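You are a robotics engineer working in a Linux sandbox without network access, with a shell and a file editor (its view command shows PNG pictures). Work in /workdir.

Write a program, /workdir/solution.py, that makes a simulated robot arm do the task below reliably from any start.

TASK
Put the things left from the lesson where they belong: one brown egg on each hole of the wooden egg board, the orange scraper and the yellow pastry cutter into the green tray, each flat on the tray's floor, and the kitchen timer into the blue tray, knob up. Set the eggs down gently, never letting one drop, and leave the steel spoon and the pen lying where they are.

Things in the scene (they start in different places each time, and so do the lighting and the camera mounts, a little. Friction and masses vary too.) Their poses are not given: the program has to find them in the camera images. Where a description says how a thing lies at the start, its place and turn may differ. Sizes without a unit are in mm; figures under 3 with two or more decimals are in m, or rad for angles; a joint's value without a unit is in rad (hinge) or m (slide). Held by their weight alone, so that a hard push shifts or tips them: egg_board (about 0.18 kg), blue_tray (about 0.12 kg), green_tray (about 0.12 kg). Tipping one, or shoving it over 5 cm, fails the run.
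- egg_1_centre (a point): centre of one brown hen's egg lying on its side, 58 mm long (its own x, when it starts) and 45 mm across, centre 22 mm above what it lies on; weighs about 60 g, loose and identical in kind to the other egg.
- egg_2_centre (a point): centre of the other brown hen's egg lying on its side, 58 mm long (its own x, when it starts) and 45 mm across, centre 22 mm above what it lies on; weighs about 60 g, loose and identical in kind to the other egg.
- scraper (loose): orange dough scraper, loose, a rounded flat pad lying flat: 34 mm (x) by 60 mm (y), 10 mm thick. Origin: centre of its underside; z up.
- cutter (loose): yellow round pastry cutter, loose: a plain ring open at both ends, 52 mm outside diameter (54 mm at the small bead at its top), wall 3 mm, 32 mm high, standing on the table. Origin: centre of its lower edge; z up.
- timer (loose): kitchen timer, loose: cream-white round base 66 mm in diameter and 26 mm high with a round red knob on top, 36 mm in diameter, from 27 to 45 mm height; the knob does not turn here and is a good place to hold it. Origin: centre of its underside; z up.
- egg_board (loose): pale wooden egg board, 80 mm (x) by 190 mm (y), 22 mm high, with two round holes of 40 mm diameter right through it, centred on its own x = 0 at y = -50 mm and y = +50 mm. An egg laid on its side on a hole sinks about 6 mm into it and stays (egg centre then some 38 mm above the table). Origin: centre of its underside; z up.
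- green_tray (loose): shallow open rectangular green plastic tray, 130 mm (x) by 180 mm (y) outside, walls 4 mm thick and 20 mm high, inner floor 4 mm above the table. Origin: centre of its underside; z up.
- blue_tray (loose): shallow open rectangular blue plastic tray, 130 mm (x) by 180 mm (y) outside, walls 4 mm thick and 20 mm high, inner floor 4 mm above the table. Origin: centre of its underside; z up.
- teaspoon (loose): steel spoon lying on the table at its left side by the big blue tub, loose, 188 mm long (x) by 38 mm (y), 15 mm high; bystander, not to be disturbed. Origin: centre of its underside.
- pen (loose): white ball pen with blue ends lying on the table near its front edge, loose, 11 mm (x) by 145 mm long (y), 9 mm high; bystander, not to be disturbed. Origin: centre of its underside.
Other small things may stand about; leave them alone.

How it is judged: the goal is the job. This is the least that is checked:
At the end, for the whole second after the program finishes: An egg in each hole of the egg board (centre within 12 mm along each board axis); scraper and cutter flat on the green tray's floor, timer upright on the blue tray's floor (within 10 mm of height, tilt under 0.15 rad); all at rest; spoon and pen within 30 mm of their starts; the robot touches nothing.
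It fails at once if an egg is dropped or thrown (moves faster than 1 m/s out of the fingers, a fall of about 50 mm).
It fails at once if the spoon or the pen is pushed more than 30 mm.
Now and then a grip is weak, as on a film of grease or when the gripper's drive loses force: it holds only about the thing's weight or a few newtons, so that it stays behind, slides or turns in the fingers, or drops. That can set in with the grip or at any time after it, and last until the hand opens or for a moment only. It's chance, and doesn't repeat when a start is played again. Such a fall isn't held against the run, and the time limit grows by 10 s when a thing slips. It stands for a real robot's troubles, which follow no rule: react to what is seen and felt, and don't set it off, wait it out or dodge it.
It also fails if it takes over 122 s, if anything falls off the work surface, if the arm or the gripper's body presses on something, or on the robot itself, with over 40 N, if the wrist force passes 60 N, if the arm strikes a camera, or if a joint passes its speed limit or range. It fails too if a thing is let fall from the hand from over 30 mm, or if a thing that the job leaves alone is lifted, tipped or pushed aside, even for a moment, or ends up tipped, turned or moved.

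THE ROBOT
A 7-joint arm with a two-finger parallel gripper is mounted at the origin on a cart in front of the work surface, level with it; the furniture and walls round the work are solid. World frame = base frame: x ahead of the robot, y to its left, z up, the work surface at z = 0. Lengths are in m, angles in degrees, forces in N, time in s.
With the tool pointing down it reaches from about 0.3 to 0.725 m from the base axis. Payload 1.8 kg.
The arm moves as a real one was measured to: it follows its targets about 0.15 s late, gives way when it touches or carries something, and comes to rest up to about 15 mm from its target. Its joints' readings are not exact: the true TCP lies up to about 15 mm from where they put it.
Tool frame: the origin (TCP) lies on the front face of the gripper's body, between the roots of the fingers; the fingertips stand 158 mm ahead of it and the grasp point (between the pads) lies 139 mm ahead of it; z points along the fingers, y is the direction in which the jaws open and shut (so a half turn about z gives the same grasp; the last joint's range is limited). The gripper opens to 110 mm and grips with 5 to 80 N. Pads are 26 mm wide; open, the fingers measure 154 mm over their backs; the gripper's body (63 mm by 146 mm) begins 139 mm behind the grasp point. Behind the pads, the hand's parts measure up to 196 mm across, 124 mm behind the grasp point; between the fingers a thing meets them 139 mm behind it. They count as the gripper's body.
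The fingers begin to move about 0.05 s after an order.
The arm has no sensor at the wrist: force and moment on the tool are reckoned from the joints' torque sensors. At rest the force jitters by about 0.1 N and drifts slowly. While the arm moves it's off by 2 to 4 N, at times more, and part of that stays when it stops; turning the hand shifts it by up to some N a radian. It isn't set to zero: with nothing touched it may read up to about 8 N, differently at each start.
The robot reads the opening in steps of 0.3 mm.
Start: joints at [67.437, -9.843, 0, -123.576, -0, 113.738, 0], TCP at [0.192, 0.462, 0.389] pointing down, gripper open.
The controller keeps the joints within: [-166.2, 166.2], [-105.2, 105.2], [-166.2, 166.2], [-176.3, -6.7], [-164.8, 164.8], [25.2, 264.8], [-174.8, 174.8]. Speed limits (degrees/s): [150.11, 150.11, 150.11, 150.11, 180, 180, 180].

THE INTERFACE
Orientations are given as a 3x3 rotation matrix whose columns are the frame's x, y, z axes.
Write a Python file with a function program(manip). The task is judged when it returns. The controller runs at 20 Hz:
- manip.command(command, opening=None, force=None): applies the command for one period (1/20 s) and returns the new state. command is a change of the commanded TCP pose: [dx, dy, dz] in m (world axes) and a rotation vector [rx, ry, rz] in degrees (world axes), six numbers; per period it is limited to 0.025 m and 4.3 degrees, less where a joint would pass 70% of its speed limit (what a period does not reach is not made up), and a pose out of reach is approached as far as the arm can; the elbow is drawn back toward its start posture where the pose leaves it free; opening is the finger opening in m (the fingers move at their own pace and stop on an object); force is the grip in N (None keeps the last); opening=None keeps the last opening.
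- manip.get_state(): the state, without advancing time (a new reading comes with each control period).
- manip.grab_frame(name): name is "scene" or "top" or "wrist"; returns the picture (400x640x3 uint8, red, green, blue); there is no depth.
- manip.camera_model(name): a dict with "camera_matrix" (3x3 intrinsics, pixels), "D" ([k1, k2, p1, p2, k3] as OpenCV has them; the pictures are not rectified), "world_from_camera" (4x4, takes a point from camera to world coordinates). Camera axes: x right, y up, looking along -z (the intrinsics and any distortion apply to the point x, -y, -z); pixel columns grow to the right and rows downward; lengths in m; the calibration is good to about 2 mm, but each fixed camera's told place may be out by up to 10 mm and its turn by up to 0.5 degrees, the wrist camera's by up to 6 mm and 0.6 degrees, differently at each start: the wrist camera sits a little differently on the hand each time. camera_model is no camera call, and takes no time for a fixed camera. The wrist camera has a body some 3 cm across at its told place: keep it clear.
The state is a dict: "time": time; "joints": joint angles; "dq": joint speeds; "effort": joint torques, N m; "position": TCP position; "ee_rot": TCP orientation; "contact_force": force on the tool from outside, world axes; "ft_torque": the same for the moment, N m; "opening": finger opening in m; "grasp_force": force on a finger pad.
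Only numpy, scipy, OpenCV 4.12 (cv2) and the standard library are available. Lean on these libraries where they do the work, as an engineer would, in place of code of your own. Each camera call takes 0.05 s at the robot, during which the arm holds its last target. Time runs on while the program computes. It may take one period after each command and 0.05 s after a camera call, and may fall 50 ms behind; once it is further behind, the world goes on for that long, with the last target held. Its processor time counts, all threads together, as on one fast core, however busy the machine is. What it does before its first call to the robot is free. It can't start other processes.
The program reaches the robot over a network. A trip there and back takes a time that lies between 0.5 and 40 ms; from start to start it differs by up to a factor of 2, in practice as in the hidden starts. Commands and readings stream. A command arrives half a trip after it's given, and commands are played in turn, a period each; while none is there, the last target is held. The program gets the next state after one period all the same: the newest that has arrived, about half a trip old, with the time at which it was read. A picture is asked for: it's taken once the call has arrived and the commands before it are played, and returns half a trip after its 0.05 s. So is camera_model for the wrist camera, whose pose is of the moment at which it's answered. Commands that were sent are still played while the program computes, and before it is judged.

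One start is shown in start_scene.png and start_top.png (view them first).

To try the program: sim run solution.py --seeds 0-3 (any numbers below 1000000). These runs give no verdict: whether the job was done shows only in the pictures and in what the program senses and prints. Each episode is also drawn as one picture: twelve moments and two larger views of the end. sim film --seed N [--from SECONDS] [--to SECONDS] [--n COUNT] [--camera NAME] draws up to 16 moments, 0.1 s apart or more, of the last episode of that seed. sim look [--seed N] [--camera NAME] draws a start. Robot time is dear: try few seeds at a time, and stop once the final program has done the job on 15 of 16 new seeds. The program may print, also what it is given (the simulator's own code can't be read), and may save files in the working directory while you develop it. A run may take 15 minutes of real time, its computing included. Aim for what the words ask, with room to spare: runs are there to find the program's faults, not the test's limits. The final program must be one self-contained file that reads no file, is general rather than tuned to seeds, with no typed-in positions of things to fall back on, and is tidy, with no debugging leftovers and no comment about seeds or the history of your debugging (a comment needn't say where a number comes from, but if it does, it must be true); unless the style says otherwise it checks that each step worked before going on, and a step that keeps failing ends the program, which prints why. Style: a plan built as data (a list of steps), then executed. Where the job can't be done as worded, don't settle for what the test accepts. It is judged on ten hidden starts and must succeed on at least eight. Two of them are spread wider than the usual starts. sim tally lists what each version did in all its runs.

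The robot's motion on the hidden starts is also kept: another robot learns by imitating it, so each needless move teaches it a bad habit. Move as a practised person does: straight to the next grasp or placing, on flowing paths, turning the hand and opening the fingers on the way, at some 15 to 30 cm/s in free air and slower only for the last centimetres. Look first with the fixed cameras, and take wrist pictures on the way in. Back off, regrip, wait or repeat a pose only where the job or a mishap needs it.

View /workdir/start_scene.png

View /workdir/start_top.png

```bash
cd /workdir; ls -la; sim --help; sim run --help; sim look --help; sim film --help; nproc; python3 -c "import cv2,scipy,numpy;print(cv2.__version__,scipy.__version__,numpy.__version__)"
```

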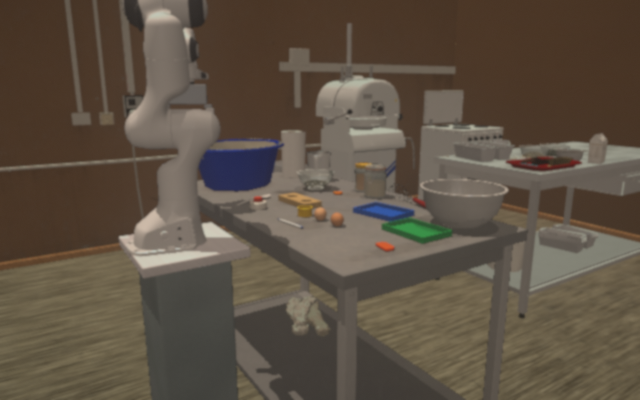

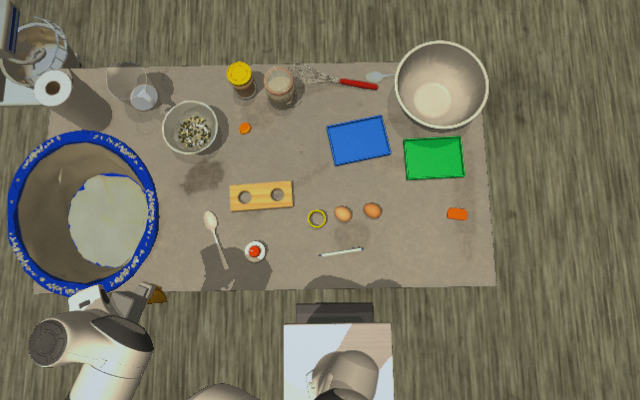

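```text
total 616
drwxr-xr-x  3 agent agent   4096 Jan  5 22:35 .
drwxr-xr-x 23 root  root    4096 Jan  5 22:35 ..
drwxr-xr-x  2 agent agent   4096 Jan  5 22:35 pics
-rw-r--r--  1 agent agent 244836 Jan  1  1970 start_scene.png
-rw-r--r--  1 agent agent 371575 Jan  1  1970 start_top.png
usage: sim [-h] {run,look,film,tally} ...

positional arguments:
  {run,look,film,tally}

options:
  -h, --help            show this help message and exit
usage: sim run [-h] [--seeds SEEDS] [--film] program

positional arguments:
  program

options:
  -h, --help     show this help message and exit
  --seeds SEEDS
  --film
usage: sim look [-h] [--seed SEED] [--camera CAMERA]

options:
  -h, --help       show this help message and exit
  --seed SEED
  --camera CAMERA
usage: sim film [-h] [--seed SEED] [--from START] [--to STOP] [--n N]
                [--camera CAMERA]

options:
  -h, --help       show this help message and exit
  --seed SEED
  --from START
  --to STOP
  --n N
  --camera CAMERA
4
4.12.0 1.16.1 2.3.5
```

```bash
cd /workdir; mkdir -p dev; cat > dev/probe.py <<'E'
import numpy as np, cv2, pickle, time, os
def program(manip):
    s=manip.get_state(); print(s)
    d={'s':s}
    for n in ['top','scene','wrist']:
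        d[n]=(manip.grab_frame(n),manip.camera_model(n))
        print(n,d[n][1], manip.get_state()['time'])
    k=0
    while os.path.exists(f'/workdir/dev/start_{k}.pkl'):k+=1
    pickle.dump(d,open(f'/workdir/dev/start_{k}.pkl','wb'))
    print('saved',k)
E
time sim run dev/probe.py --seeds 0; ls dev pics; for s in 1 2 3; do sim look --seed $s --camera top; done; sim look --seed 0 --camera wrist
```

```text
seed 0: ran (1.51 s)
  peaks (forces smoothed over 0.04 s; joint_speed as a share of its limit): {'wrist_N': 0.06, 'joint_speed': 0.0}
  printed:
    {'time': 0.0, 'joints': array([ 6.74370570e+01, -9.85635773e+00,  1.59814645e-04, -1.23658876e+02,
           -1.45760505e-06,  1.13750439e+02,  1.57808937e-04]), 'dq': array([-0.03787942, -0.01060175, -0.05155907, -0.01638466, -0.00731699,
            0.07752855,  0.01350964]), 'effort': array([  0.72093924, -29.84537798,   0.48319315,  26.6224849 ,
             1.14125507,   2.09781959,  -0.19603428]), 'position': array([0.19171354, 0.46140675, 0.38838405]), 'ee_rot': array([[ 3.83697979e-01,  9.23458575e-01, -3.48294937e-04],
           [ 9.23458193e-01, -3.83698137e-01, -8.39564132e-04],
           [-9.08942816e-04,  5.03246928e-07, -9.99999587e-01]]), 'contact_force': array([ 2.54097903,  3.43463955, -5.66058043]), 'ft_torque': array([ 0.42408687, -0.66961598, -0.21814372]), 'grasp_force': 0.0, 'opening': 0.11039999999999998}
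    top {'camera_matrix': array([[448.67005715,   0.        , 325.26022345],
           [  0.        , 448.67005715, 197.85503258],
           [  0.        ,   0.        ,   1.        ]]), 'D': array([-0.00583761,  0.        ,  0.        ,  0.        ,  0.        ]), 'world_from_camera': array([[-2.45686218e-04,  9.84734388e-01, -1.74063564e-01,
             2.83298413e-01],
           [-9.99998054e-01,  9.87511249e-05,  1.97013872e-03,
             3.76782253e-02],
           [ 1.95725232e-03,  1.74063710e-01,  9.84732448e-01,
             1.34332505e+00],
           [ 0.00000000e+00,  0.00000000e+00,  0.00000000e+00,
             1.00000000e+00]])} 0.0583
    scene {'camera_matrix': array([[481.35216238,   0.        , 319.81706045],
           [  0.        , 481.35216238, 203.8104559 ],
           [  0.        ,   0.        ,   1.        ]]), 'D': array([-0.0047138,  0.       ,  0.       ,  0.       ,  0.       ]), 'world_from_camera': array([[ 0.83923873,  0.15141271, -0.52225717, -0.39211599],
           [-0.54269666,  0.17310655, -0.82189686, -1.38436297],
           [-0.03403949,  0.9731949 ,  0.2274489 ,  0.43780825],
           [ 0.        ,  0.        ,  0.        ,  1.        ]])} 0.125
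    wrist {'camera_matrix': array([[422.81573943,   0.        , 319.18855444],
           [  0.        , 422.81573943, 202.04953673],
           [  0.        ,   0.        ,   1.        ]]), 'D': array([-0.0311275,  0.       ,  0.       ,  0.       ,  0.       ]), 'world_from_camera': array([[ 9.23171555e-01,  3.74835798e-01,  8.51610498e-02,
             2.12730367e-01],
           [-3.84386940e-01,  9.00791737e-01,  2.02041894e-01,
             5.30833938e-01],
           [-9.79835480e-04, -2.19254125e-01,  9.75667294e-01,
             4.50923118e-01],
           [ 0.00000000e+00,  0.00000000e+00,  0.00000000e+00,
             1.00000000e+00]])} 0.2
    saved 0
1 run
dev:
probe.py
start_0.pkl

pics:
picture: /workdir/pics/look_1.png
picture: /workdir/pics/look_2.png
picture: /workdir/pics/look_3.png
picture: /workdir/pics/look_4.png

real	0m7.642s
user	0m0.034s
sys	0m0.009s
```

```bash
cd /workdir; sim run dev/probe.py --seeds 1-11 | grep -E "seed|saved"; python3 -c "
import pickle,cv2,numpy as np
ims=[pickle.load(open(f'dev/start_{k}.pkl','rb'))['top'][0][30:310,100:560,::-1] for k in range(12)]
cv2.imwrite('dev/m.png',np.vstack([np.hstack(ims[i:i+3]) for i in range(0,12,3)]))
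cv2.imwrite('dev/z.png',cv2.resize(ims[0],None,fx=3,fy=3,interpolation=cv2.INTER_CUBIC))
"
```

View /workdir/dev/m.png

View /workdir/dev/z.png

View /workdir/pics/look_4.png

```text
seed 1: ran (1.5 s)
    saved 2
seed 2: ran (1.52 s)
    saved 1
seed 3: ran (1.5 s)
    saved 3
seed 4: ran (1.5 s)
    saved 4
seed 5: ran (1.49 s)
    saved 5
seed 6: ran (1.49 s)
    saved 6
seed 7: ran (1.51 s)
    saved 7
seed 8: ran (1.49 s)
    saved 8
seed 9: ran (1.52 s)
    saved 9
seed 10: ran (1.51 s)
    saved 10
seed 11: ran (1.51 s)
    saved 11
```

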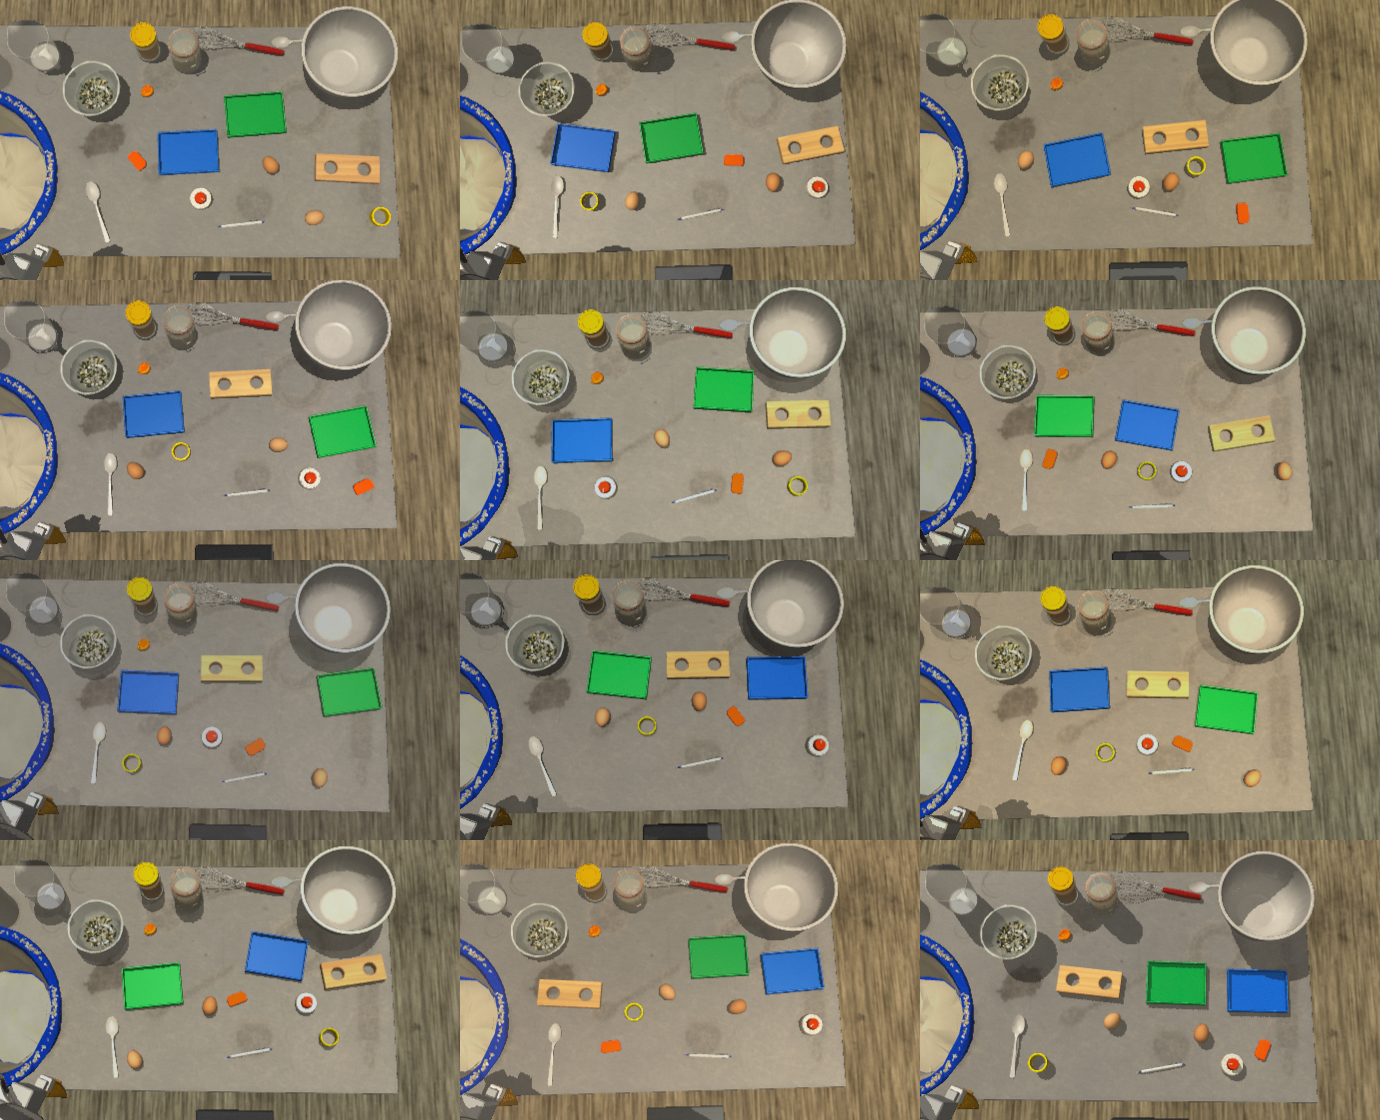

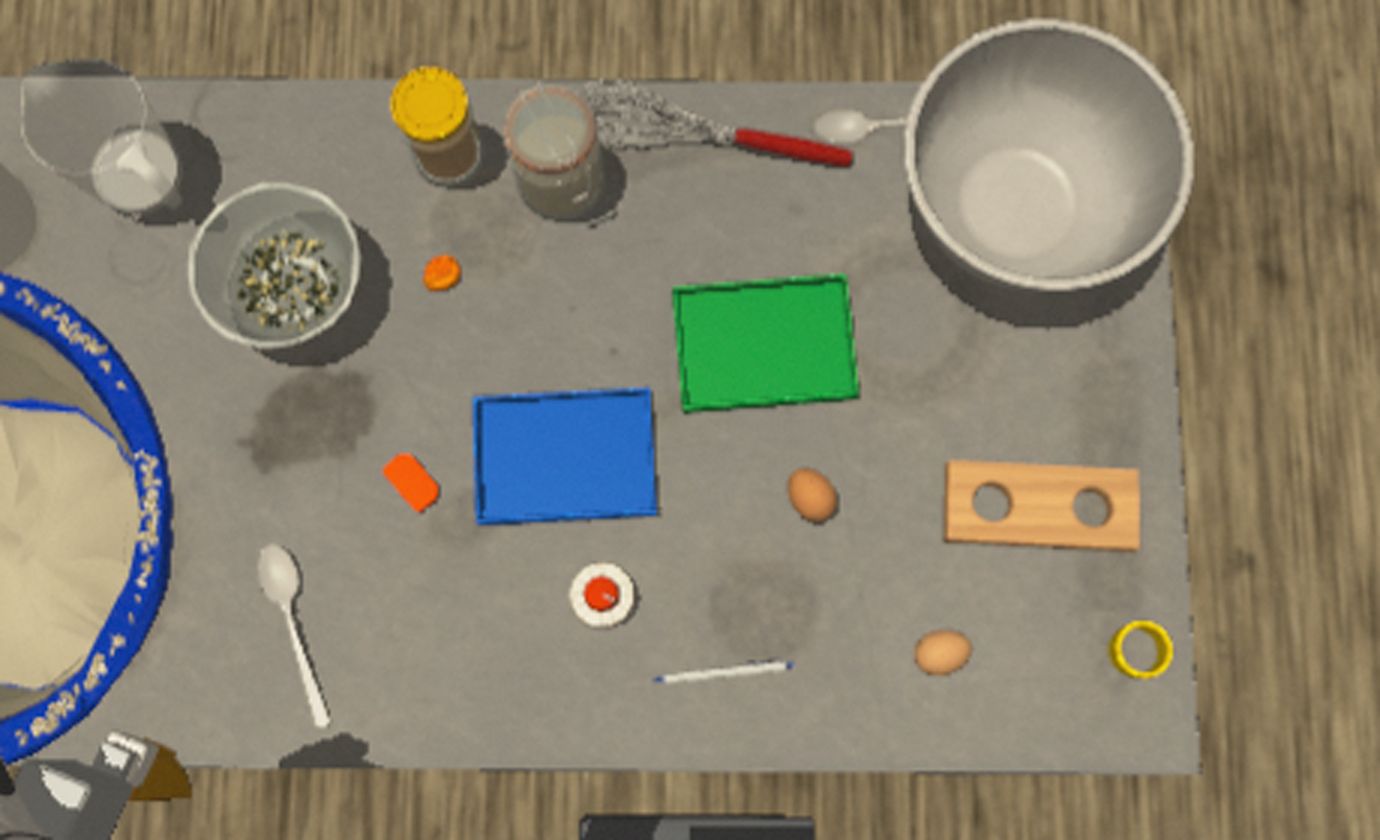

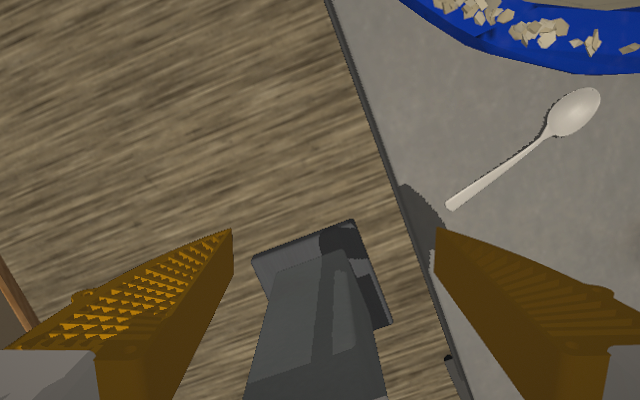

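```bash
cd /workdir; cat > dev/exp1.py <<'E'
import numpy as np, cv2, pickle, time, os
from scipy.spatial.transform import Rotation as Rot
def down(y):
    c,s=np.cos(y),np.sin(y); return np.array([[c,s,0],[s,-c,0],[0,0,-1.]])
def program(manip):
    s=manip.get_state(); log=[]; pics=[]
    P=s['position'].copy(); R=s['ee_rot'].copy()
    def pic(tag,n='wrist'):
        a=manip.get_state(); im=manip.grab_frame(n); b=manip.get_state(); m=manip.camera_model(n) if tag[0]!='m' else None; c=manip.get_state()
        pics.append((tag,im,m,a,b,c))
    def step(p,r,o=None):
        nonlocal P,R
        s=manip.command(np.r_[p-P,Rot.from_matrix(r@R.T).as_rotvec(degrees=True)],o); P=p.copy();R=r; log.append((P,R,s)); return s
    def move(p,y,T,o=None,shots=()):
        p0=P.copy();r0=R.copy(); rv=Rot.from_matrix(down(y)@r0.T).as_rotvec(); n=int(T*20)
        for i in range(1,n+1):
            u=i/n;u=u**3*(10-15*u+6*u*u)
            step(p0+u*(np.array(p)-p0),Rot.from_rotvec(rv*u).as_matrix()@r0,o)
            if i in shots: pic('m')
    def hold(T,o=None):
        for i in range(int(T*20)): step(P,R,o)
    pic('top','top');pic('s')
    move([.45,0,.30],0,3); hold(1); pic('s')
    move([.48,-.25,.28],0,2,shots=(12,20,28)); hold(1); pic('s')
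    for o in (.08,.06,.04,0.0,.06): hold(.8,o); pic('s')
    move([.48,-.25,.28],1.2,1.5); hold(1); pic('s')
    move([.42,-.17,.19],0,1.5); hold(1); pic('s')
    f0=log[-1][2]['contact_force'][2]
    for i in range(80):
        s=step(P-[0,0,.001],R)
        if s['contact_force'][2]-f0>12:break
    hold(.5);pic('s')
    move([.42,-.17,.19],0,1);hold(.5)
    for d in ([.001,0,0],[-.001,0,0],[0,.001,0],[0,-.001,0]):
        for i in range(20): step(P+d,R)
        hold(.3)
    pic('top','top');pic('scene','scene')
    pickle.dump((log,pics),open('/workdir/dev/exp1.pkl','wb'))
E
time sim run dev/exp1.py --seeds 0; python3 -c "import matplotlib; print('mpl')"; python3 -c "
import pickle,cv2,numpy as np
from scipy.spatial.transform import Rotation as Rot
np.set_printoptions(precision=1,suppress=True,linewidth=200)
log,pics=pickle.load(open('dev/exp1.pkl','rb'))
for P,R,s in log[::3]: print('%.2f'%s['time'],P*1e3,(s['position']-P)*1e3,Rot.from_matrix(s['ee_rot']@R.T).as_rotvec(degrees=True),s['contact_force'],round(s['opening']*1e3,1),round(s['grasp_force'],1))
for p in pics: print(p[0],p[3]['time'],p[4]['time'],p[5]['time'])
ims=[p[1][:,:,::-1] for p in pics[2:14]]
cv2.imwrite('dev/m.png',np.vstack([np.hstack(ims[i:i+3]) for i in range(0,12,3)]))
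"
```

View /workdir/dev/m.png

```text
seed 0: ran (28.0 s)
  peaks (forces smoothed over 0.04 s; joint_speed as a share of its limit): {'wrist_N': 15.18, 'joint_speed': 0.5}
seed 0 drawn, picture: /workdir/pics/film_13_0.png
1 run
0.19 [191.7 461.4 388.4] [-0.  0.  0.] [0. 0. 0.] [ 2.6  3.5 -5.7] 110.4 0.0
0.34 [192.4 460.2 388.1] [-0.7  1.2  0.2] [0.  0.  0.2] [ 2.4  3.4 -5.6] 110.4 0.0
0.49 [195.1 455.3 387.2] [-3.4  6.   1. ] [-0.   0.   0.9] [ 2.2  3.7 -5.7] 110.4 0.0
0.64 [200.9 445.  385.2] [-6.7 14.1  1.2] [-0.2  0.1  2. ] [ 2.1  3.8 -5.3] 110.4 0.0
0.79 [210.2 428.4 382.1] [-8.4 23.8  0.2] [-0.6  0.5  3.4] [ 2.2  5.3 -6.1] 110.4 0.0
0.94 [223.2 405.2 377.6] [-10.5  32.3   0.8] [-1.   0.9  4.7] [ 2.9  4.  -6. ] 110.4 0.0
1.09 [239.7 375.7 372. ] [-13.8  38.8   3.1] [-1.2  1.4  5.9] [ 3.1  4.3 -6.1] 110.4 0.0
1.24 [259.3 340.7 365.3] [-16.6  43.    5.1] [-1.5  1.9  6.9] [ 3.7  3.9 -6.4] 110.4 0.0
1.39 [281.2 301.5 357.7] [-18.5  46.1   6.3] [-1.7  2.2  7.7] [ 3.8  4.3 -7.4] 110.4 0.0
1.54 [304.8 259.5 349.7] [-19.7  47.9   6.7] [-1.5  2.4  8.2] [ 4.4  2.9 -6.5] 110.4 0.0
1.69 [328.9 216.3 341.4] [-20.6  47.8   6.9] [-1.3  2.4  8.5] [ 5.3  3.  -7.3] 110.4 0.0
1.84 [352.8 173.7 333.3] [-21.1  45.9   7. ] [-0.9  2.3  8.5] [ 6.4  1.8 -6.9] 110.4 0.0
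1.99 [375.3 133.4 325.5] [-21.2  42.5   6.9] [-0.5  2.1  8.1] [ 8.4  2.  -7.7] 110.4 0.0
2.14 [395.8  96.8 318.5] [-22.5  37.5   8.3] [0.1 1.7 7.6] [ 7.6  0.8 -8.3] 110.4 0.0
2.29 [413.4  65.4 312.5] [-23.4  31.9   9.2] [0.7 1.1 6.6] [ 6.6  0.2 -6.1] 110.4 0.0
2.44 [427.6  40.  307.7] [-22.9  26.3   6.8] [0.9 0.7 5.5] [ 7.8 -1.2 -6.9] 110.4 0.0
2.59 [438.1  21.2 304.1] [-18.9  19.7   5.1] [0.6 0.4 4.5] [ 9.2 -1.8 -6.6] 110.4 0.0
2.74 [445.    8.9 301.7] [-14.   12.6   3.5] [-0.1  0.4  3.5] [ 8.7 -2.7 -7. ] 110.4 0.0
2.89 [448.7   2.3 300.4] [-9.7  6.   1.8] [-0.5  0.5  2.6] [ 8.9 -3.  -6.5] 110.4 0.0
3.04 [449.9   0.2 300. ] [-6.4  1.   0.4] [-0.5  0.6  1.6] [ 9.6 -2.3 -6.7] 110.4 0.0
3.19 [450.   0. 300.] [-4.7 -0.8  0. ] [-0.5  0.7  1. ] [10.1 -2.8 -7. ] 110.4 0.0
3.34 [450.   0. 300.] [-4.5 -0.1  0.2] [-0.5  0.7  0.8] [ 9.8 -2.6 -6.7] 110.4 0.0
3.49 [450.   0. 300.] [-4.5  0.2  0.6] [-0.5  0.6  0.7] [ 9.4 -2.6 -6.5] 110.4 0.0
3.64 [450.   0. 300.] [-4.5  0.1  0.7] [-0.6  0.6  0.4] [ 9.5 -2.8 -6.9] 110.4 0.0
3.79 [450.   0. 300.] [-4.6  0.1  0.6] [-0.6  0.7  0.3] [ 9.5 -2.7 -6.8] 110.4 0.0
3.94 [450.   0. 300.] [-4.6  0.2  0.6] [-0.7  0.7  0.1] [ 9.3 -2.7 -6.9] 110.4 0.0
4.09 [450.   0. 300.] [-4.6  0.2  0.6] [-0.7  0.7 -0.1] [ 9.3 -2.5 -6.9] 110.4 0.0
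4.33 [450.   -0.3 300. ] [-4.7  0.6  0.6] [-0.8  0.7 -0.3] [ 9.4 -2.6 -7.1] 110.4 0.0
4.47 [450.5  -4.  299.7] [-5.2  4.   0.9] [-0.8  0.7 -0.4] [ 9.5 -2.3 -6.9] 110.4 0.0
4.62 [451.7 -14.5 298.8] [-6.2 11.5  1.5] [-0.8  0.7 -0.4] [ 9.  -2.1 -6.6] 110.4 0.0
4.78 [453.9 -32.9 297.4] [-7.8 20.1  2.2] [-0.8  0.7 -0.5] [ 8.9 -2.3 -6.7] 110.4 0.0
4.99 [457.1 -58.8 295.3] [-8.4 20.5  2.7] [-0.9  0.6 -0.6] [ 8.4 -3.7 -7.1] 110.4 0.0
5.14 [460.8 -90.4 292.8] [-10.1  35.3   3.8] [-0.9  0.6 -0.6] [ 8.3 -1.7 -7. ] 110.4 0.0
5.29 [ 465. -125.  290.] [-11.4  39.4   4.8] [-0.9  0.5 -0.7] [ 8.6 -2.4 -6. ] 110.4 0.0
5.51 [ 469.2 -159.6  287.2] [-11.5  29.    4. ] [-0.7  0.5 -0.9] [ 8.7 -3.7 -6.8] 110.4 0.0
5.66 [ 472.9 -191.2  284.7] [-11.3  38.4   4.7] [-0.7  0.5 -0.7] [ 8.9 -1.8 -6.6] 110.4 0.0
5.88 [ 476.1 -217.1  282.6] [-10.5  17.1   3.8] [-0.7  0.4 -0.9] [ 9.4 -4.1 -6.4] 110.4 0.0
6.03 [ 478.3 -235.5  281.2] [-9.  19.4  2.3] [-0.7  0.5 -0.8] [ 8.9 -2.  -6.7] 110.4 0.0
6.17 [ 479.5 -246.   280.3] [-6.8 15.9  1.9] [-0.7  0.4 -0.6] [ 9.5 -1.8 -6.7] 110.4 0.0
6.33 [ 480.  -249.7  280. ] [-6.   5.4  1.2] [-0.8  0.4 -0.7] [ 9.2 -3.  -6.8] 110.4 0.0
6.47 [ 480. -250.  280.] [-4.5  0.9  0.2] [-0.8  0.4 -0.6] [ 9.3 -2.5 -6.3] 110.4 0.0
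6.62 [ 480. -250.  280.] [-2.9  2.3 -0.1] [-0.8  0.4 -0.4] [ 8.9 -2.3 -6.2] 110.4 0.0
6.78 [ 480. -250.  280.] [-2.6  2.6 -0.1] [-0.7  0.4 -0.4] [ 9.1 -2.3 -6.4] 110.4 0.0
6.92 [ 480. -250.  280.] [-2.8  2.2 -0.2] [-0.7  0.3 -0.4] [ 8.9 -2.  -6.5] 110.4 0.0
7.08 [ 480. -250.  280.] [-2.7  2.2 -0.2] [-0.6  0.3 -0.4] [ 8.9 -2.2 -6.4] 110.4 0.0
7.22 [ 480. -250.  280.] [-2.6  2.3 -0.2] [-0.6  0.3 -0.4] [ 8.9 -2.  -6.4] 110.4 0.0
7.38 [ 480. -250.  280.] [-2.6  2.3 -0.3] [-0.6  0.3 -0.4] [ 9.2 -2.1 -6.4] 110.4 0.0
7.61 [ 480. -250.  280.] [-2.5  2.3 -0.3] [-0.5  0.3 -0.4] [ 9.2 -2.1 -6.5] 105.6 0.0
7.76 [ 480. -250.  280.] [-2.5  2.4 -0.3] [-0.5  0.3 -0.4] [ 9.3 -2.  -6.6] 81.3 0.0
7.91 [ 480. -250.  280.] [-2.4  2.4 -0.4] [-0.5  0.2 -0.4] [ 9.3 -2.1 -6.5] 80.1 0.0
8.06 [ 480. -250.  280.] [-2.4  2.4 -0.4] [-0.5  0.2 -0.4] [ 9.4 -2.1 -6.5] 80.1 0.0
8.21 [ 480. -250.  280.] [-2.3  2.5 -0.4] [-0.4  0.2 -0.4] [ 9.4 -2.1 -6.3] 80.1 0.0
8.44 [ 480. -250.  280.] [-2.3  2.5 -0.4] [-0.4  0.2 -0.4] [ 9.1 -2.1 -6.3] 80.1 0.0
8.59 [ 480. -250.  280.] [-2.3  2.5 -0.4] [-0.4  0.2 -0.4] [ 9.2 -2.1 -6.2] 61.8 0.0
8.74 [ 480. -250.  280.] [-2.2  2.5 -0.5] [-0.4  0.2 -0.4] [ 9.2 -2.3 -6.3] 60.0 0.0
8.89 [ 480. -250.  280.] [-2.2  2.6 -0.5] [-0.3  0.2 -0.4] [ 9.2 -2.1 -6.2] 60.0 0.0
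9.04 [ 480. -250.  280.] [-2.2  2.6 -0.5] [-0.3  0.2 -0.4] [ 9.2 -2.2 -6.3] 60.0 0.0
9.19 [ 480. -250.  280.] [-2.2  2.6 -0.5] [-0.3  0.2 -0.4] [ 9.1 -2.4 -6.2] 60.0 0.0
9.43 [ 480. -250.  280.] [-2.2  2.6 -0.5] [-0.3  0.2 -0.4] [ 9.1 -2.3 -6.2] 45.6 0.0
9.57 [ 480. -250.  280.] [-2.1  2.6 -0.5] [-0.3  0.1 -0.4] [ 9.1 -2.3 -6.2] 40.2 0.0
9.72 [ 480. -250.  280.] [-2.1  2.7 -0.5] [-0.2  0.1 -0.4] [ 9.1 -2.5 -6.3] 39.9 0.0
9.88 [ 480. -250.  280.] [-2.1  2.7 -0.5] [-0.2  0.1 -0.4] [ 9.2 -2.5 -6.2] 39.9 0.0
10.03 [ 480. -250.  280.] [-2.1  2.7 -0.5] [-0.2  0.1 -0.4] [ 9.1 -2.6 -6.3] 39.9 0.0
10.26 [ 480. -250.  280.] [-2.1  2.7 -0.6] [-0.2  0.1 -0.4] [ 9.  -2.5 -6. ] 35.1 0.0
10.41 [ 480. -250.  280.] [-2.   2.7 -0.6] [-0.2  0.1 -0.4] [ 9.1 -2.6 -6. ] 2.4 0.0
10.56 [ 480. -250.  280.] [-2.   2.7 -0.6] [-0.2  0.1 -0.4] [ 9.  -2.5 -6. ] 0.6 0.0
10.71 [ 480. -250.  280.] [-2.   2.7 -0.6] [-0.2  0.1 -0.4] [ 9.1 -2.6 -6.1] 0.6 0.0
10.86 [ 480. -250.  280.] [-2.   2.8 -0.6] [-0.2  0.1 -0.4] [ 9.2 -2.5 -5.8] 0.6 0.0
11.08 [ 480. -250.  280.] [-2.   2.8 -0.6] [-0.1  0.1 -0.4] [ 9.2 -2.6 -6.1] 0.6 0.0
11.23 [ 480. -250.  280.] [-2.   2.8 -0.6] [-0.1  0.1 -0.4] [ 9.2 -2.5 -6.1] 39.3 0.0
11.38 [ 480. -250.  280.] [-2.   2.8 -0.6] [-0.1  0.1 -0.4] [ 8.9 -2.6 -6. ] 59.1 0.0
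11.53 [ 480. -250.  280.] [-2.   2.8 -0.6] [-0.1  0.1 -0.4] [ 8.9 -2.6 -5.8] 60.0 0.0
11.68 [ 480. -250.  280.] [-2.   2.8 -0.6] [-0.1  0.1 -0.4] [ 9.1 -2.4 -6. ] 60.0 0.0
11.83 [ 480. -250.  280.] [-2.   2.8 -0.6] [-0.1  0.1 -0.4] [ 9.1 -2.5 -6.1] 60.0 0.0
12.07 [ 480. -250.  280.] [-1.9  2.8 -0.6] [-0.1  0.1 -1. ] [ 9.3 -2.7 -6.1] 60.0 0.0
12.22 [ 480. -250.  280.] [-1.9  3.  -0.6] [-0.1  0.1 -4.1] [ 8.9 -2.4 -6.3] 60.0 0.0
12.37 [ 480. -250.  280.] [-1.7  3.2 -0.6] [-0.1  0.1 -8.9] [ 8.5 -1.7 -5.5] 60.0 0.0
12.52 [ 480. -250.  280.] [-1.8  3.1 -0.6] [ -0.1   0.  -13.6] [ 9.1 -1.2 -6.2] 60.0 0.0
12.67 [ 480. -250.  280.] [-1.8  3.  -0.6] [ -0.1   0.  -17. ] [ 8.2 -0.2 -6.4] 60.0 0.0
12.82 [ 480. -250.  280.] [-1.8  3.  -0.6] [ -0.   0. -18.] [ 7.8  1.8 -6.1] 60.0 0.0
12.97 [ 480. -250.  280.] [-1.9  2.9 -0.6] [ -0.    0.  -16.3] [ 6.1  1.3 -5.4] 60.0 0.0
13.12 [ 480. -250.  280.] [-1.9  2.9 -0.6] [ -0.    0.  -12.5] [ 4.7  3.  -5.5] 60.0 0.0
13.27 [ 480. -250.  280.] [-1.9  2.9 -0.6] [ 0.   0.  -7.6] [ 2.8  2.6 -6.2] 60.0 0.0
13.42 [ 480. -250.  280.] [-1.8  3.  -0.6] [ 0.   0.  -3.3] [ 0.9  3.2 -5.6] 60.0 0.0
13.57 [ 480. -250.  280.] [-1.8  3.1 -0.6] [ 0.   0.  -1.5] [ 0.3  3.5 -5.7] 60.0 0.0
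13.72 [ 480. -250.  280.] [-1.7  3.2 -0.6] [ 0.  0. -1.] [ 0.6  3.2 -5.9] 60.0 0.0
13.87 [ 480. -250.  280.] [-1.7  3.2 -0.6] [ 0.   0.  -0.8] [ 0.7  3.3 -5.7] 60.0 0.0
14.02 [ 480. -250.  280.] [-1.7  3.2 -0.6] [ 0.   0.  -0.8] [ 0.7  3.3 -5.7] 60.0 0.0
14.17 [ 480. -250.  280.] [-1.7  3.2 -0.6] [ 0.   0.  -0.8] [ 0.6  3.5 -5.7] 60.0 0.0
14.32 [ 480. -250.  280.] [-1.7  3.2 -0.6] [ 0.   0.  -0.8] [ 0.5  3.4 -5.7] 60.0 0.0
14.55 [ 480. -250.  280.] [-1.7  3.1 -0.6] [ 0.   0.  -0.8] [ 0.5  3.4 -5.7] 60.0 0.0
14.70 [ 478.8 -248.5  278.3] [-0.6  1.6  1.1] [0.  0.  0.5] [ 0.7  3.2 -5.6] 60.0 0.0
14.85 [ 474.8 -243.1  272.2] [ 3.4 -3.7  7. ] [0. 0. 5.] [ 0.9  3.  -5.3] 60.0 0.0
15.00 [ 467.4 -233.2  261.1] [  7.7 -10.2  13. ] [ 0.4  0.6 10.4] [ 1.9  3.1 -5.3] 60.0 0.0
15.15 [ 457.4 -219.9  246.1] [ 11.6 -15.   15. ] [ 1.   1.3 15. ] [ 2.1  2.4 -5. ] 60.0 0.0
15.30 [ 446.3 -205.   229.4] [ 15.  -18.1  13.4] [ 1.3  1.7 17.7] [ 5.4  1.3 -5.5] 60.0 0.0
15.45 [ 435.7 -190.9  213.5] [ 15.9 -17.6  10. ] [ 1.4  2.  17.8] [ 6.2  1.6 -6.7] 60.0 0.0
15.60 [ 427.3 -179.7  201. ] [ 13.4 -13.8   6.3] [ 1.4  2.  15.4] [ 7.9 -0.4 -6.6] 60.0 0.0
15.75 [ 422.1 -172.8  193.2] [ 8.9 -8.7  1.9] [ 1.2  1.9 11. ] [ 9.4 -0.5 -6.6] 60.0 0.0
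15.90 [ 420.2 -170.2  190.2] [ 4.4 -4.1 -2.7] [0.9 1.7 6. ] [ 7.9 -1.  -6.8] 60.0 0.0
16.05 [ 420. -170.  190.] [ 2.  -1.8 -5.2] [0.8 1.5 2.4] [ 8.3 -1.5 -6.5] 60.0 0.0
16.20 [ 420. -170.  190.] [ 1.9 -1.8 -4.7] [0.7 1.4 1.2] [ 8.7 -1.9 -6.4] 60.0 0.0
16.35 [ 420. -170.  190.] [ 2.1 -1.9 -4.1] [0.6 1.3 0.9] [ 8.2 -1.8 -6.1] 60.0 0.0
16.50 [ 420. -170.  190.] [ 2.1 -1.8 -4.1] [0.6 1.3 0.8] [ 8.4 -1.8 -6.4] 60.0 0.0
16.65 [ 420. -170.  190.] [ 2.  -1.8 -4.2] [0.6 1.3 0.8] [ 8.3 -1.8 -6.2] 60.0 0.0
16.80 [ 420. -170.  190.] [ 2.1 -1.8 -4.2] [0.6 1.3 0.8] [ 8.4 -1.8 -6.2] 60.0 0.0
16.95 [ 420. -170.  190.] [ 2.1 -1.6 -4.1] [0.6 1.3 0.8] [ 8.4 -1.9 -6.3] 60.0 0.0
17.18 [ 420. -170.  188.] [ 2.2 -1.5 -2.2] [0.6 1.3 0.8] [ 8.4 -1.9 -6.2] 60.0 0.0
17.32 [ 420. -170.  185.] [ 1.7 -1.3  0.2] [0.6 1.3 0.8] [ 8.5 -2.2 -6.4] 60.0 0.0
17.48 [ 420. -170.  182.] [ 0.5 -0.7  1.7] [0.6 1.2 0.8] [ 8.3 -2.7 -6.4] 60.0 0.0
17.62 [ 420. -170.  179.] [-0.6 -0.1  3.2] [0.6 1.1 0.8] [ 8.1 -3.1 -7. ] 60.0 0.0
17.77 [ 420. -170.  176.] [-1.6  0.4  4.8] [0.5 1.  0.8] [ 7.9 -2.7 -6.8] 60.0 0.0
17.93 [ 420. -170.  173.] [-2.2  0.8  5.9] [0.5 1.  0.8] [ 8.  -2.6 -6.8] 60.0 0.0
18.07 [ 420. -170.  170.] [-2.3  0.9  5.8] [0.5 0.9 0.8] [ 8.6 -2.4 -6.1] 60.0 0.0
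18.23 [ 420. -170.  167.] [-2.2  1.   5.5] [0.5 0.9 0.8] [ 8.3 -2.8 -6.5] 60.0 0.0
18.38 [ 420. -170.  164.] [-2.   1.   5.4] [0.5 0.9 0.8] [ 8.4 -3.1 -6.4] 60.0 0.0
18.52 [ 420. -170.  161.] [-1.9  1.1  5.5] [0.5 0.9 0.8] [ 8.7 -3.4 -5.6] 60.0 0.0
18.68 [ 420. -170.  158.] [-2.   1.1  5.6] [0.5 0.9 0.8] [ 8.7 -3.  -6. ] 60.0 0.0
18.82 [ 420. -170.  155.] [-1.8  1.   6.2] [0.5 0.9 0.7] [ 7.  -2.4 -0.5] 60.0 3.2
18.98 [ 420. -170.  152.] [-1.8  1.1  9.2] [0.5 0.9 0.7] [ 6.9 -2.6 -0. ] 60.0 3.1
19.12 [ 420. -170.  149.] [-2.   1.2 11.9] [0.5 0.8 0.6] [ 6.7 -2.4  2.8] 60.0 4.5
19.27 [ 420. -170.  146.] [-2.1  1.3 14.6] [0.5 0.8 0.6] [ 6.  -1.8  5.9] 60.0 6.1
19.43 [ 420. -170.  146.] [-2.3  1.3 14.4] [0.5 0.7 0.6] [ 5.2 -1.6  8.3] 60.0 7.4
19.57 [ 420. -170.  146.] [-2.3  1.3 14.4] [0.5 0.7 0.6] [ 5.3 -1.5  8.3] 60.0 7.4
19.73 [ 420. -170.  146.] [-2.3  1.3 14.4] [0.5 0.7 0.6] [ 5.3 -1.6  8.4] 60.0 7.4
19.96 [ 420.  -170.   146.4] [-2.2  1.3 14. ] [0.5 0.7 0.6] [ 5.3 -1.5  8.4] 60.0 7.4
20.11 [ 420.  -170.   150.6] [-2.2  1.3  9.8] [0.4 0.7 0.6] [ 5.4 -1.6  8.4] 60.0 7.4
20.26 [ 420. -170.  160.] [-2.2  1.3  0.5] [0.4 0.7 0.6] [ 4.9 -1.3  7.6] 60.0 7.0
20.41 [ 420.  -170.   172.1] [ -1.8   1.2 -10.7] [0.4 0.6 0.5] [ 5.8 -1.9 -1.9] 60.0 2.4
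20.56 [ 420.  -170.   182.8] [  0.9   0.1 -17.9] [0.2 0.1 0.5] [ 9.3 -3.3 -7.5] 60.0 0.0
20.71 [ 420.  -170.   188.8] [  4.6  -1.4 -14.7] [-0.2 -0.7  0.5] [ 9.9 -2.5 -7.4] 60.0 0.0
20.86 [ 420. -170.  190.] [ 4.6 -1.5 -6.9] [-0.3 -0.8  0.5] [ 9.2 -3.1 -5.7] 60.0 0.0
21.01 [ 420. -170.  190.] [ 4.2 -1.2 -3.6] [-0.3 -0.8  0.6] [ 8.8 -2.6 -6.2] 60.0 0.0
21.16 [ 420. -170.  190.] [ 3.8 -1.1 -3.8] [-0.2 -0.7  0.6] [ 8.9 -2.9 -6.6] 60.0 0.0
21.31 [ 420. -170.  190.] [ 3.8 -1.1 -3.8] [-0.2 -0.7  0.6] [ 8.8 -2.8 -6.5] 60.0 0.0
21.46 [ 422. -170.  190.] [ 1.8 -1.1 -3.8] [-0.2 -0.7  0.6] [ 8.9 -2.6 -6.5] 60.0 0.0
21.61 [ 425. -170.  190.] [-1.  -0.7 -3.8] [-0.2 -0.7  0.6] [ 8.8 -2.9 -6.7] 60.0 0.0
21.76 [ 428. -170.  190.] [-2.9  0.  -3.1] [-0.2 -0.8  0.7] [ 8.8 -2.3 -6.6] 60.0 0.0
21.91 [ 431. -170.  190.] [-3.5  0.3 -1.4] [-0.3 -1.   0.8] [ 8.8 -2.6 -6. ] 60.0 0.0
22.06 [ 434. -170.  190.] [-4.5  0.6  0.2] [-0.4 -1.1  0.8] [ 8.4 -2.3 -5.9] 60.0 0.0
22.21 [ 437. -170.  190.] [-5.2  0.8  1.2] [-0.4 -1.2  0.8] [ 8.5 -2.4 -6.2] 60.0 0.0
22.36 [ 440. -170.  190.] [-5.4  0.8  1.2] [-0.4 -1.2  0.8] [ 8.3 -2.  -5.8] 60.0 0.0
22.51 [ 440. -170.  190.] [-2.5  0.8  0.8] [-0.4 -1.2  0.8] [ 8.7 -1.8 -5.8] 60.0 0.0
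22.66 [ 440. -170.  190.] [-1.3  0.6  0.3] [-0.4 -1.2  0.8] [ 8.6 -2.3 -6. ] 60.0 0.0
22.81 [ 437. -170.  190.] [1.6 0.6 0.1] [-0.3 -1.1  0.8] [ 8.6 -2.2 -6. ] 60.0 0.0
22.96 [ 434. -170.  190.] [ 4.1  0.6 -0.2] [-0.3 -1.   0.8] [ 8.8 -2.  -6. ] 60.0 0.0
23.11 [ 431. -170.  190.] [ 6.  -0.1 -0.7] [-0.2 -0.8  0.6] [ 9.2 -2.9 -5.6] 60.0 0.0
23.26 [ 428. -170.  190.] [ 6.9 -0.4 -2.2] [-0.1 -0.6  0.5] [ 8.8 -2.3 -5.8] 60.0 0.0
23.41 [ 425. -170.  190.] [ 7.7 -0.5 -3.8] [-0.1 -0.4  0.4] [ 9.  -2.4 -6. ] 60.0 0.0
23.56 [ 422. -170.  190.] [ 8.6 -0.7 -5.3] [ 0.  -0.2  0.3] [ 9.4 -2.5 -5.9] 60.0 0.0
23.71 [ 420. -170.  190.] [ 8.3 -0.8 -6.2] [0.1 0.  0.2] [ 8.9 -3.3 -6.1] 60.0 0.0
23.86 [ 420. -170.  190.] [ 5.9 -0.7 -5.9] [0.1 0.  0.1] [ 8.9 -3.4 -6.5] 60.0 0.0
24.01 [ 420. -169.  190.] [ 5.3 -1.5 -5.2] [ 0.1 -0.   0.1] [ 8.8 -3.2 -6.5] 60.0 0.0
24.16 [ 420. -166.  190.] [ 5.2 -4.4 -5.1] [ 0.1 -0.   0.1] [ 9.2 -3.3 -6.5] 60.0 0.0
24.31 [ 420. -163.  190.] [ 4.7 -6.  -5.6] [0.1 0.1 0.2] [ 9.1 -3.9 -6.7] 60.0 0.0
24.46 [ 420. -160.  190.] [ 4.7 -6.1 -5.6] [0.1 0.1 0.5] [ 8.8 -4.1 -6.4] 60.0 0.0
24.61 [ 420. -157.  190.] [ 4.6 -6.2 -5.5] [0.1 0.1 0.7] [ 8.9 -3.1 -6. ] 60.0 0.0
24.76 [ 420. -154.  190.] [ 4.4 -6.4 -5.4] [0.1 0.1 0.8] [ 7.8 -2.9 -6.1] 60.0 0.0
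24.91 [ 420. -151.  190.] [ 4.4 -6.3 -5.4] [0.1 0.2 0.8] [ 7.7 -3.  -5.9] 60.0 0.0
25.06 [ 420. -150.  190.] [ 4.4 -4.2 -5.4] [0.1 0.2 0.8] [ 8.2 -3.4 -6.1] 60.0 0.0
25.21 [ 420. -150.  190.] [ 4.2 -2.5 -5.3] [0.1 0.2 0.8] [ 8.2 -2.8 -6.5] 60.0 0.0
25.36 [ 420. -152.  190.] [ 4.2 -0.5 -5.1] [0.1 0.2 0.8] [ 8.4 -3.  -6.7] 60.0 0.0
25.51 [ 420. -155.  190.] [ 4.2  2.5 -5.1] [0.1 0.2 0.8] [ 8.3 -3.1 -6.5] 60.0 0.0
25.66 [ 420. -158.  190.] [ 3.9  4.6 -5.1] [0.1 0.2 0.6] [ 8.6 -2.7 -6.5] 60.0 0.0
25.81 [ 420. -161.  190.] [ 3.   5.1 -5.1] [0.1 0.2 0.3] [ 8.3 -2.7 -5.7] 60.0 0.0
25.96 [ 420. -164.  190.] [ 2.1  5.8 -5.1] [ 0.1  0.2 -0. ] [ 8.4 -2.9 -5.7] 60.0 0.0
26.11 [ 420. -167.  190.] [ 1.8  6.3 -4.7] [ 0.1  0.1 -0.3] [ 8.7 -2.7 -5.1] 60.0 0.0
26.26 [ 420. -170.  190.] [ 1.7  6.6 -4. ] [ 0.1  0.  -0.6] [ 8.4 -3.  -5.7] 60.0 0.0
26.41 [ 420. -170.  190.] [ 1.4  3.8 -3.4] [ 0.  -0.1 -0.7] [ 7.9 -3.4 -6. ] 60.0 0.0
26.56 [ 420. -170.  190.] [ 1.3  3.1 -3.3] [ 0.  -0.1 -0.7] [ 8.  -2.9 -6.1] 60.0 0.0
top 0.0 0.0583 0.0583
s 0.0583 0.125 0.1417
s 4.1417 4.2083 4.225
m 4.825 4.8917 4.8917
m 5.2917 5.3583 5.3583
m 5.7583 5.825 5.825
s 7.425 7.4917 7.5083
s 8.3083 8.375 8.3917
s 9.1917 9.2583 9.275
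s 10.075 10.1417 10.1583
s 10.9583 11.025 11.0333
s 11.8333 11.9 11.9167
s 14.4167 14.4833 14.5
s 17.0 17.0667 17.075
s 19.775 19.8417 19.8583
top 26.5583 26.625 26.625
scene 26.625 26.6917 26.6917

real	0m42.276s
user	0m0.038s
sys	0m0.005s
Traceback (most recent call last):
  File "<string>", line 1, in <module>
    import matplotlib; print('mpl')
    ^^^^^^^^^^^^^^^^^
ModuleNotFoundError: No module named 'matplotlib'
```

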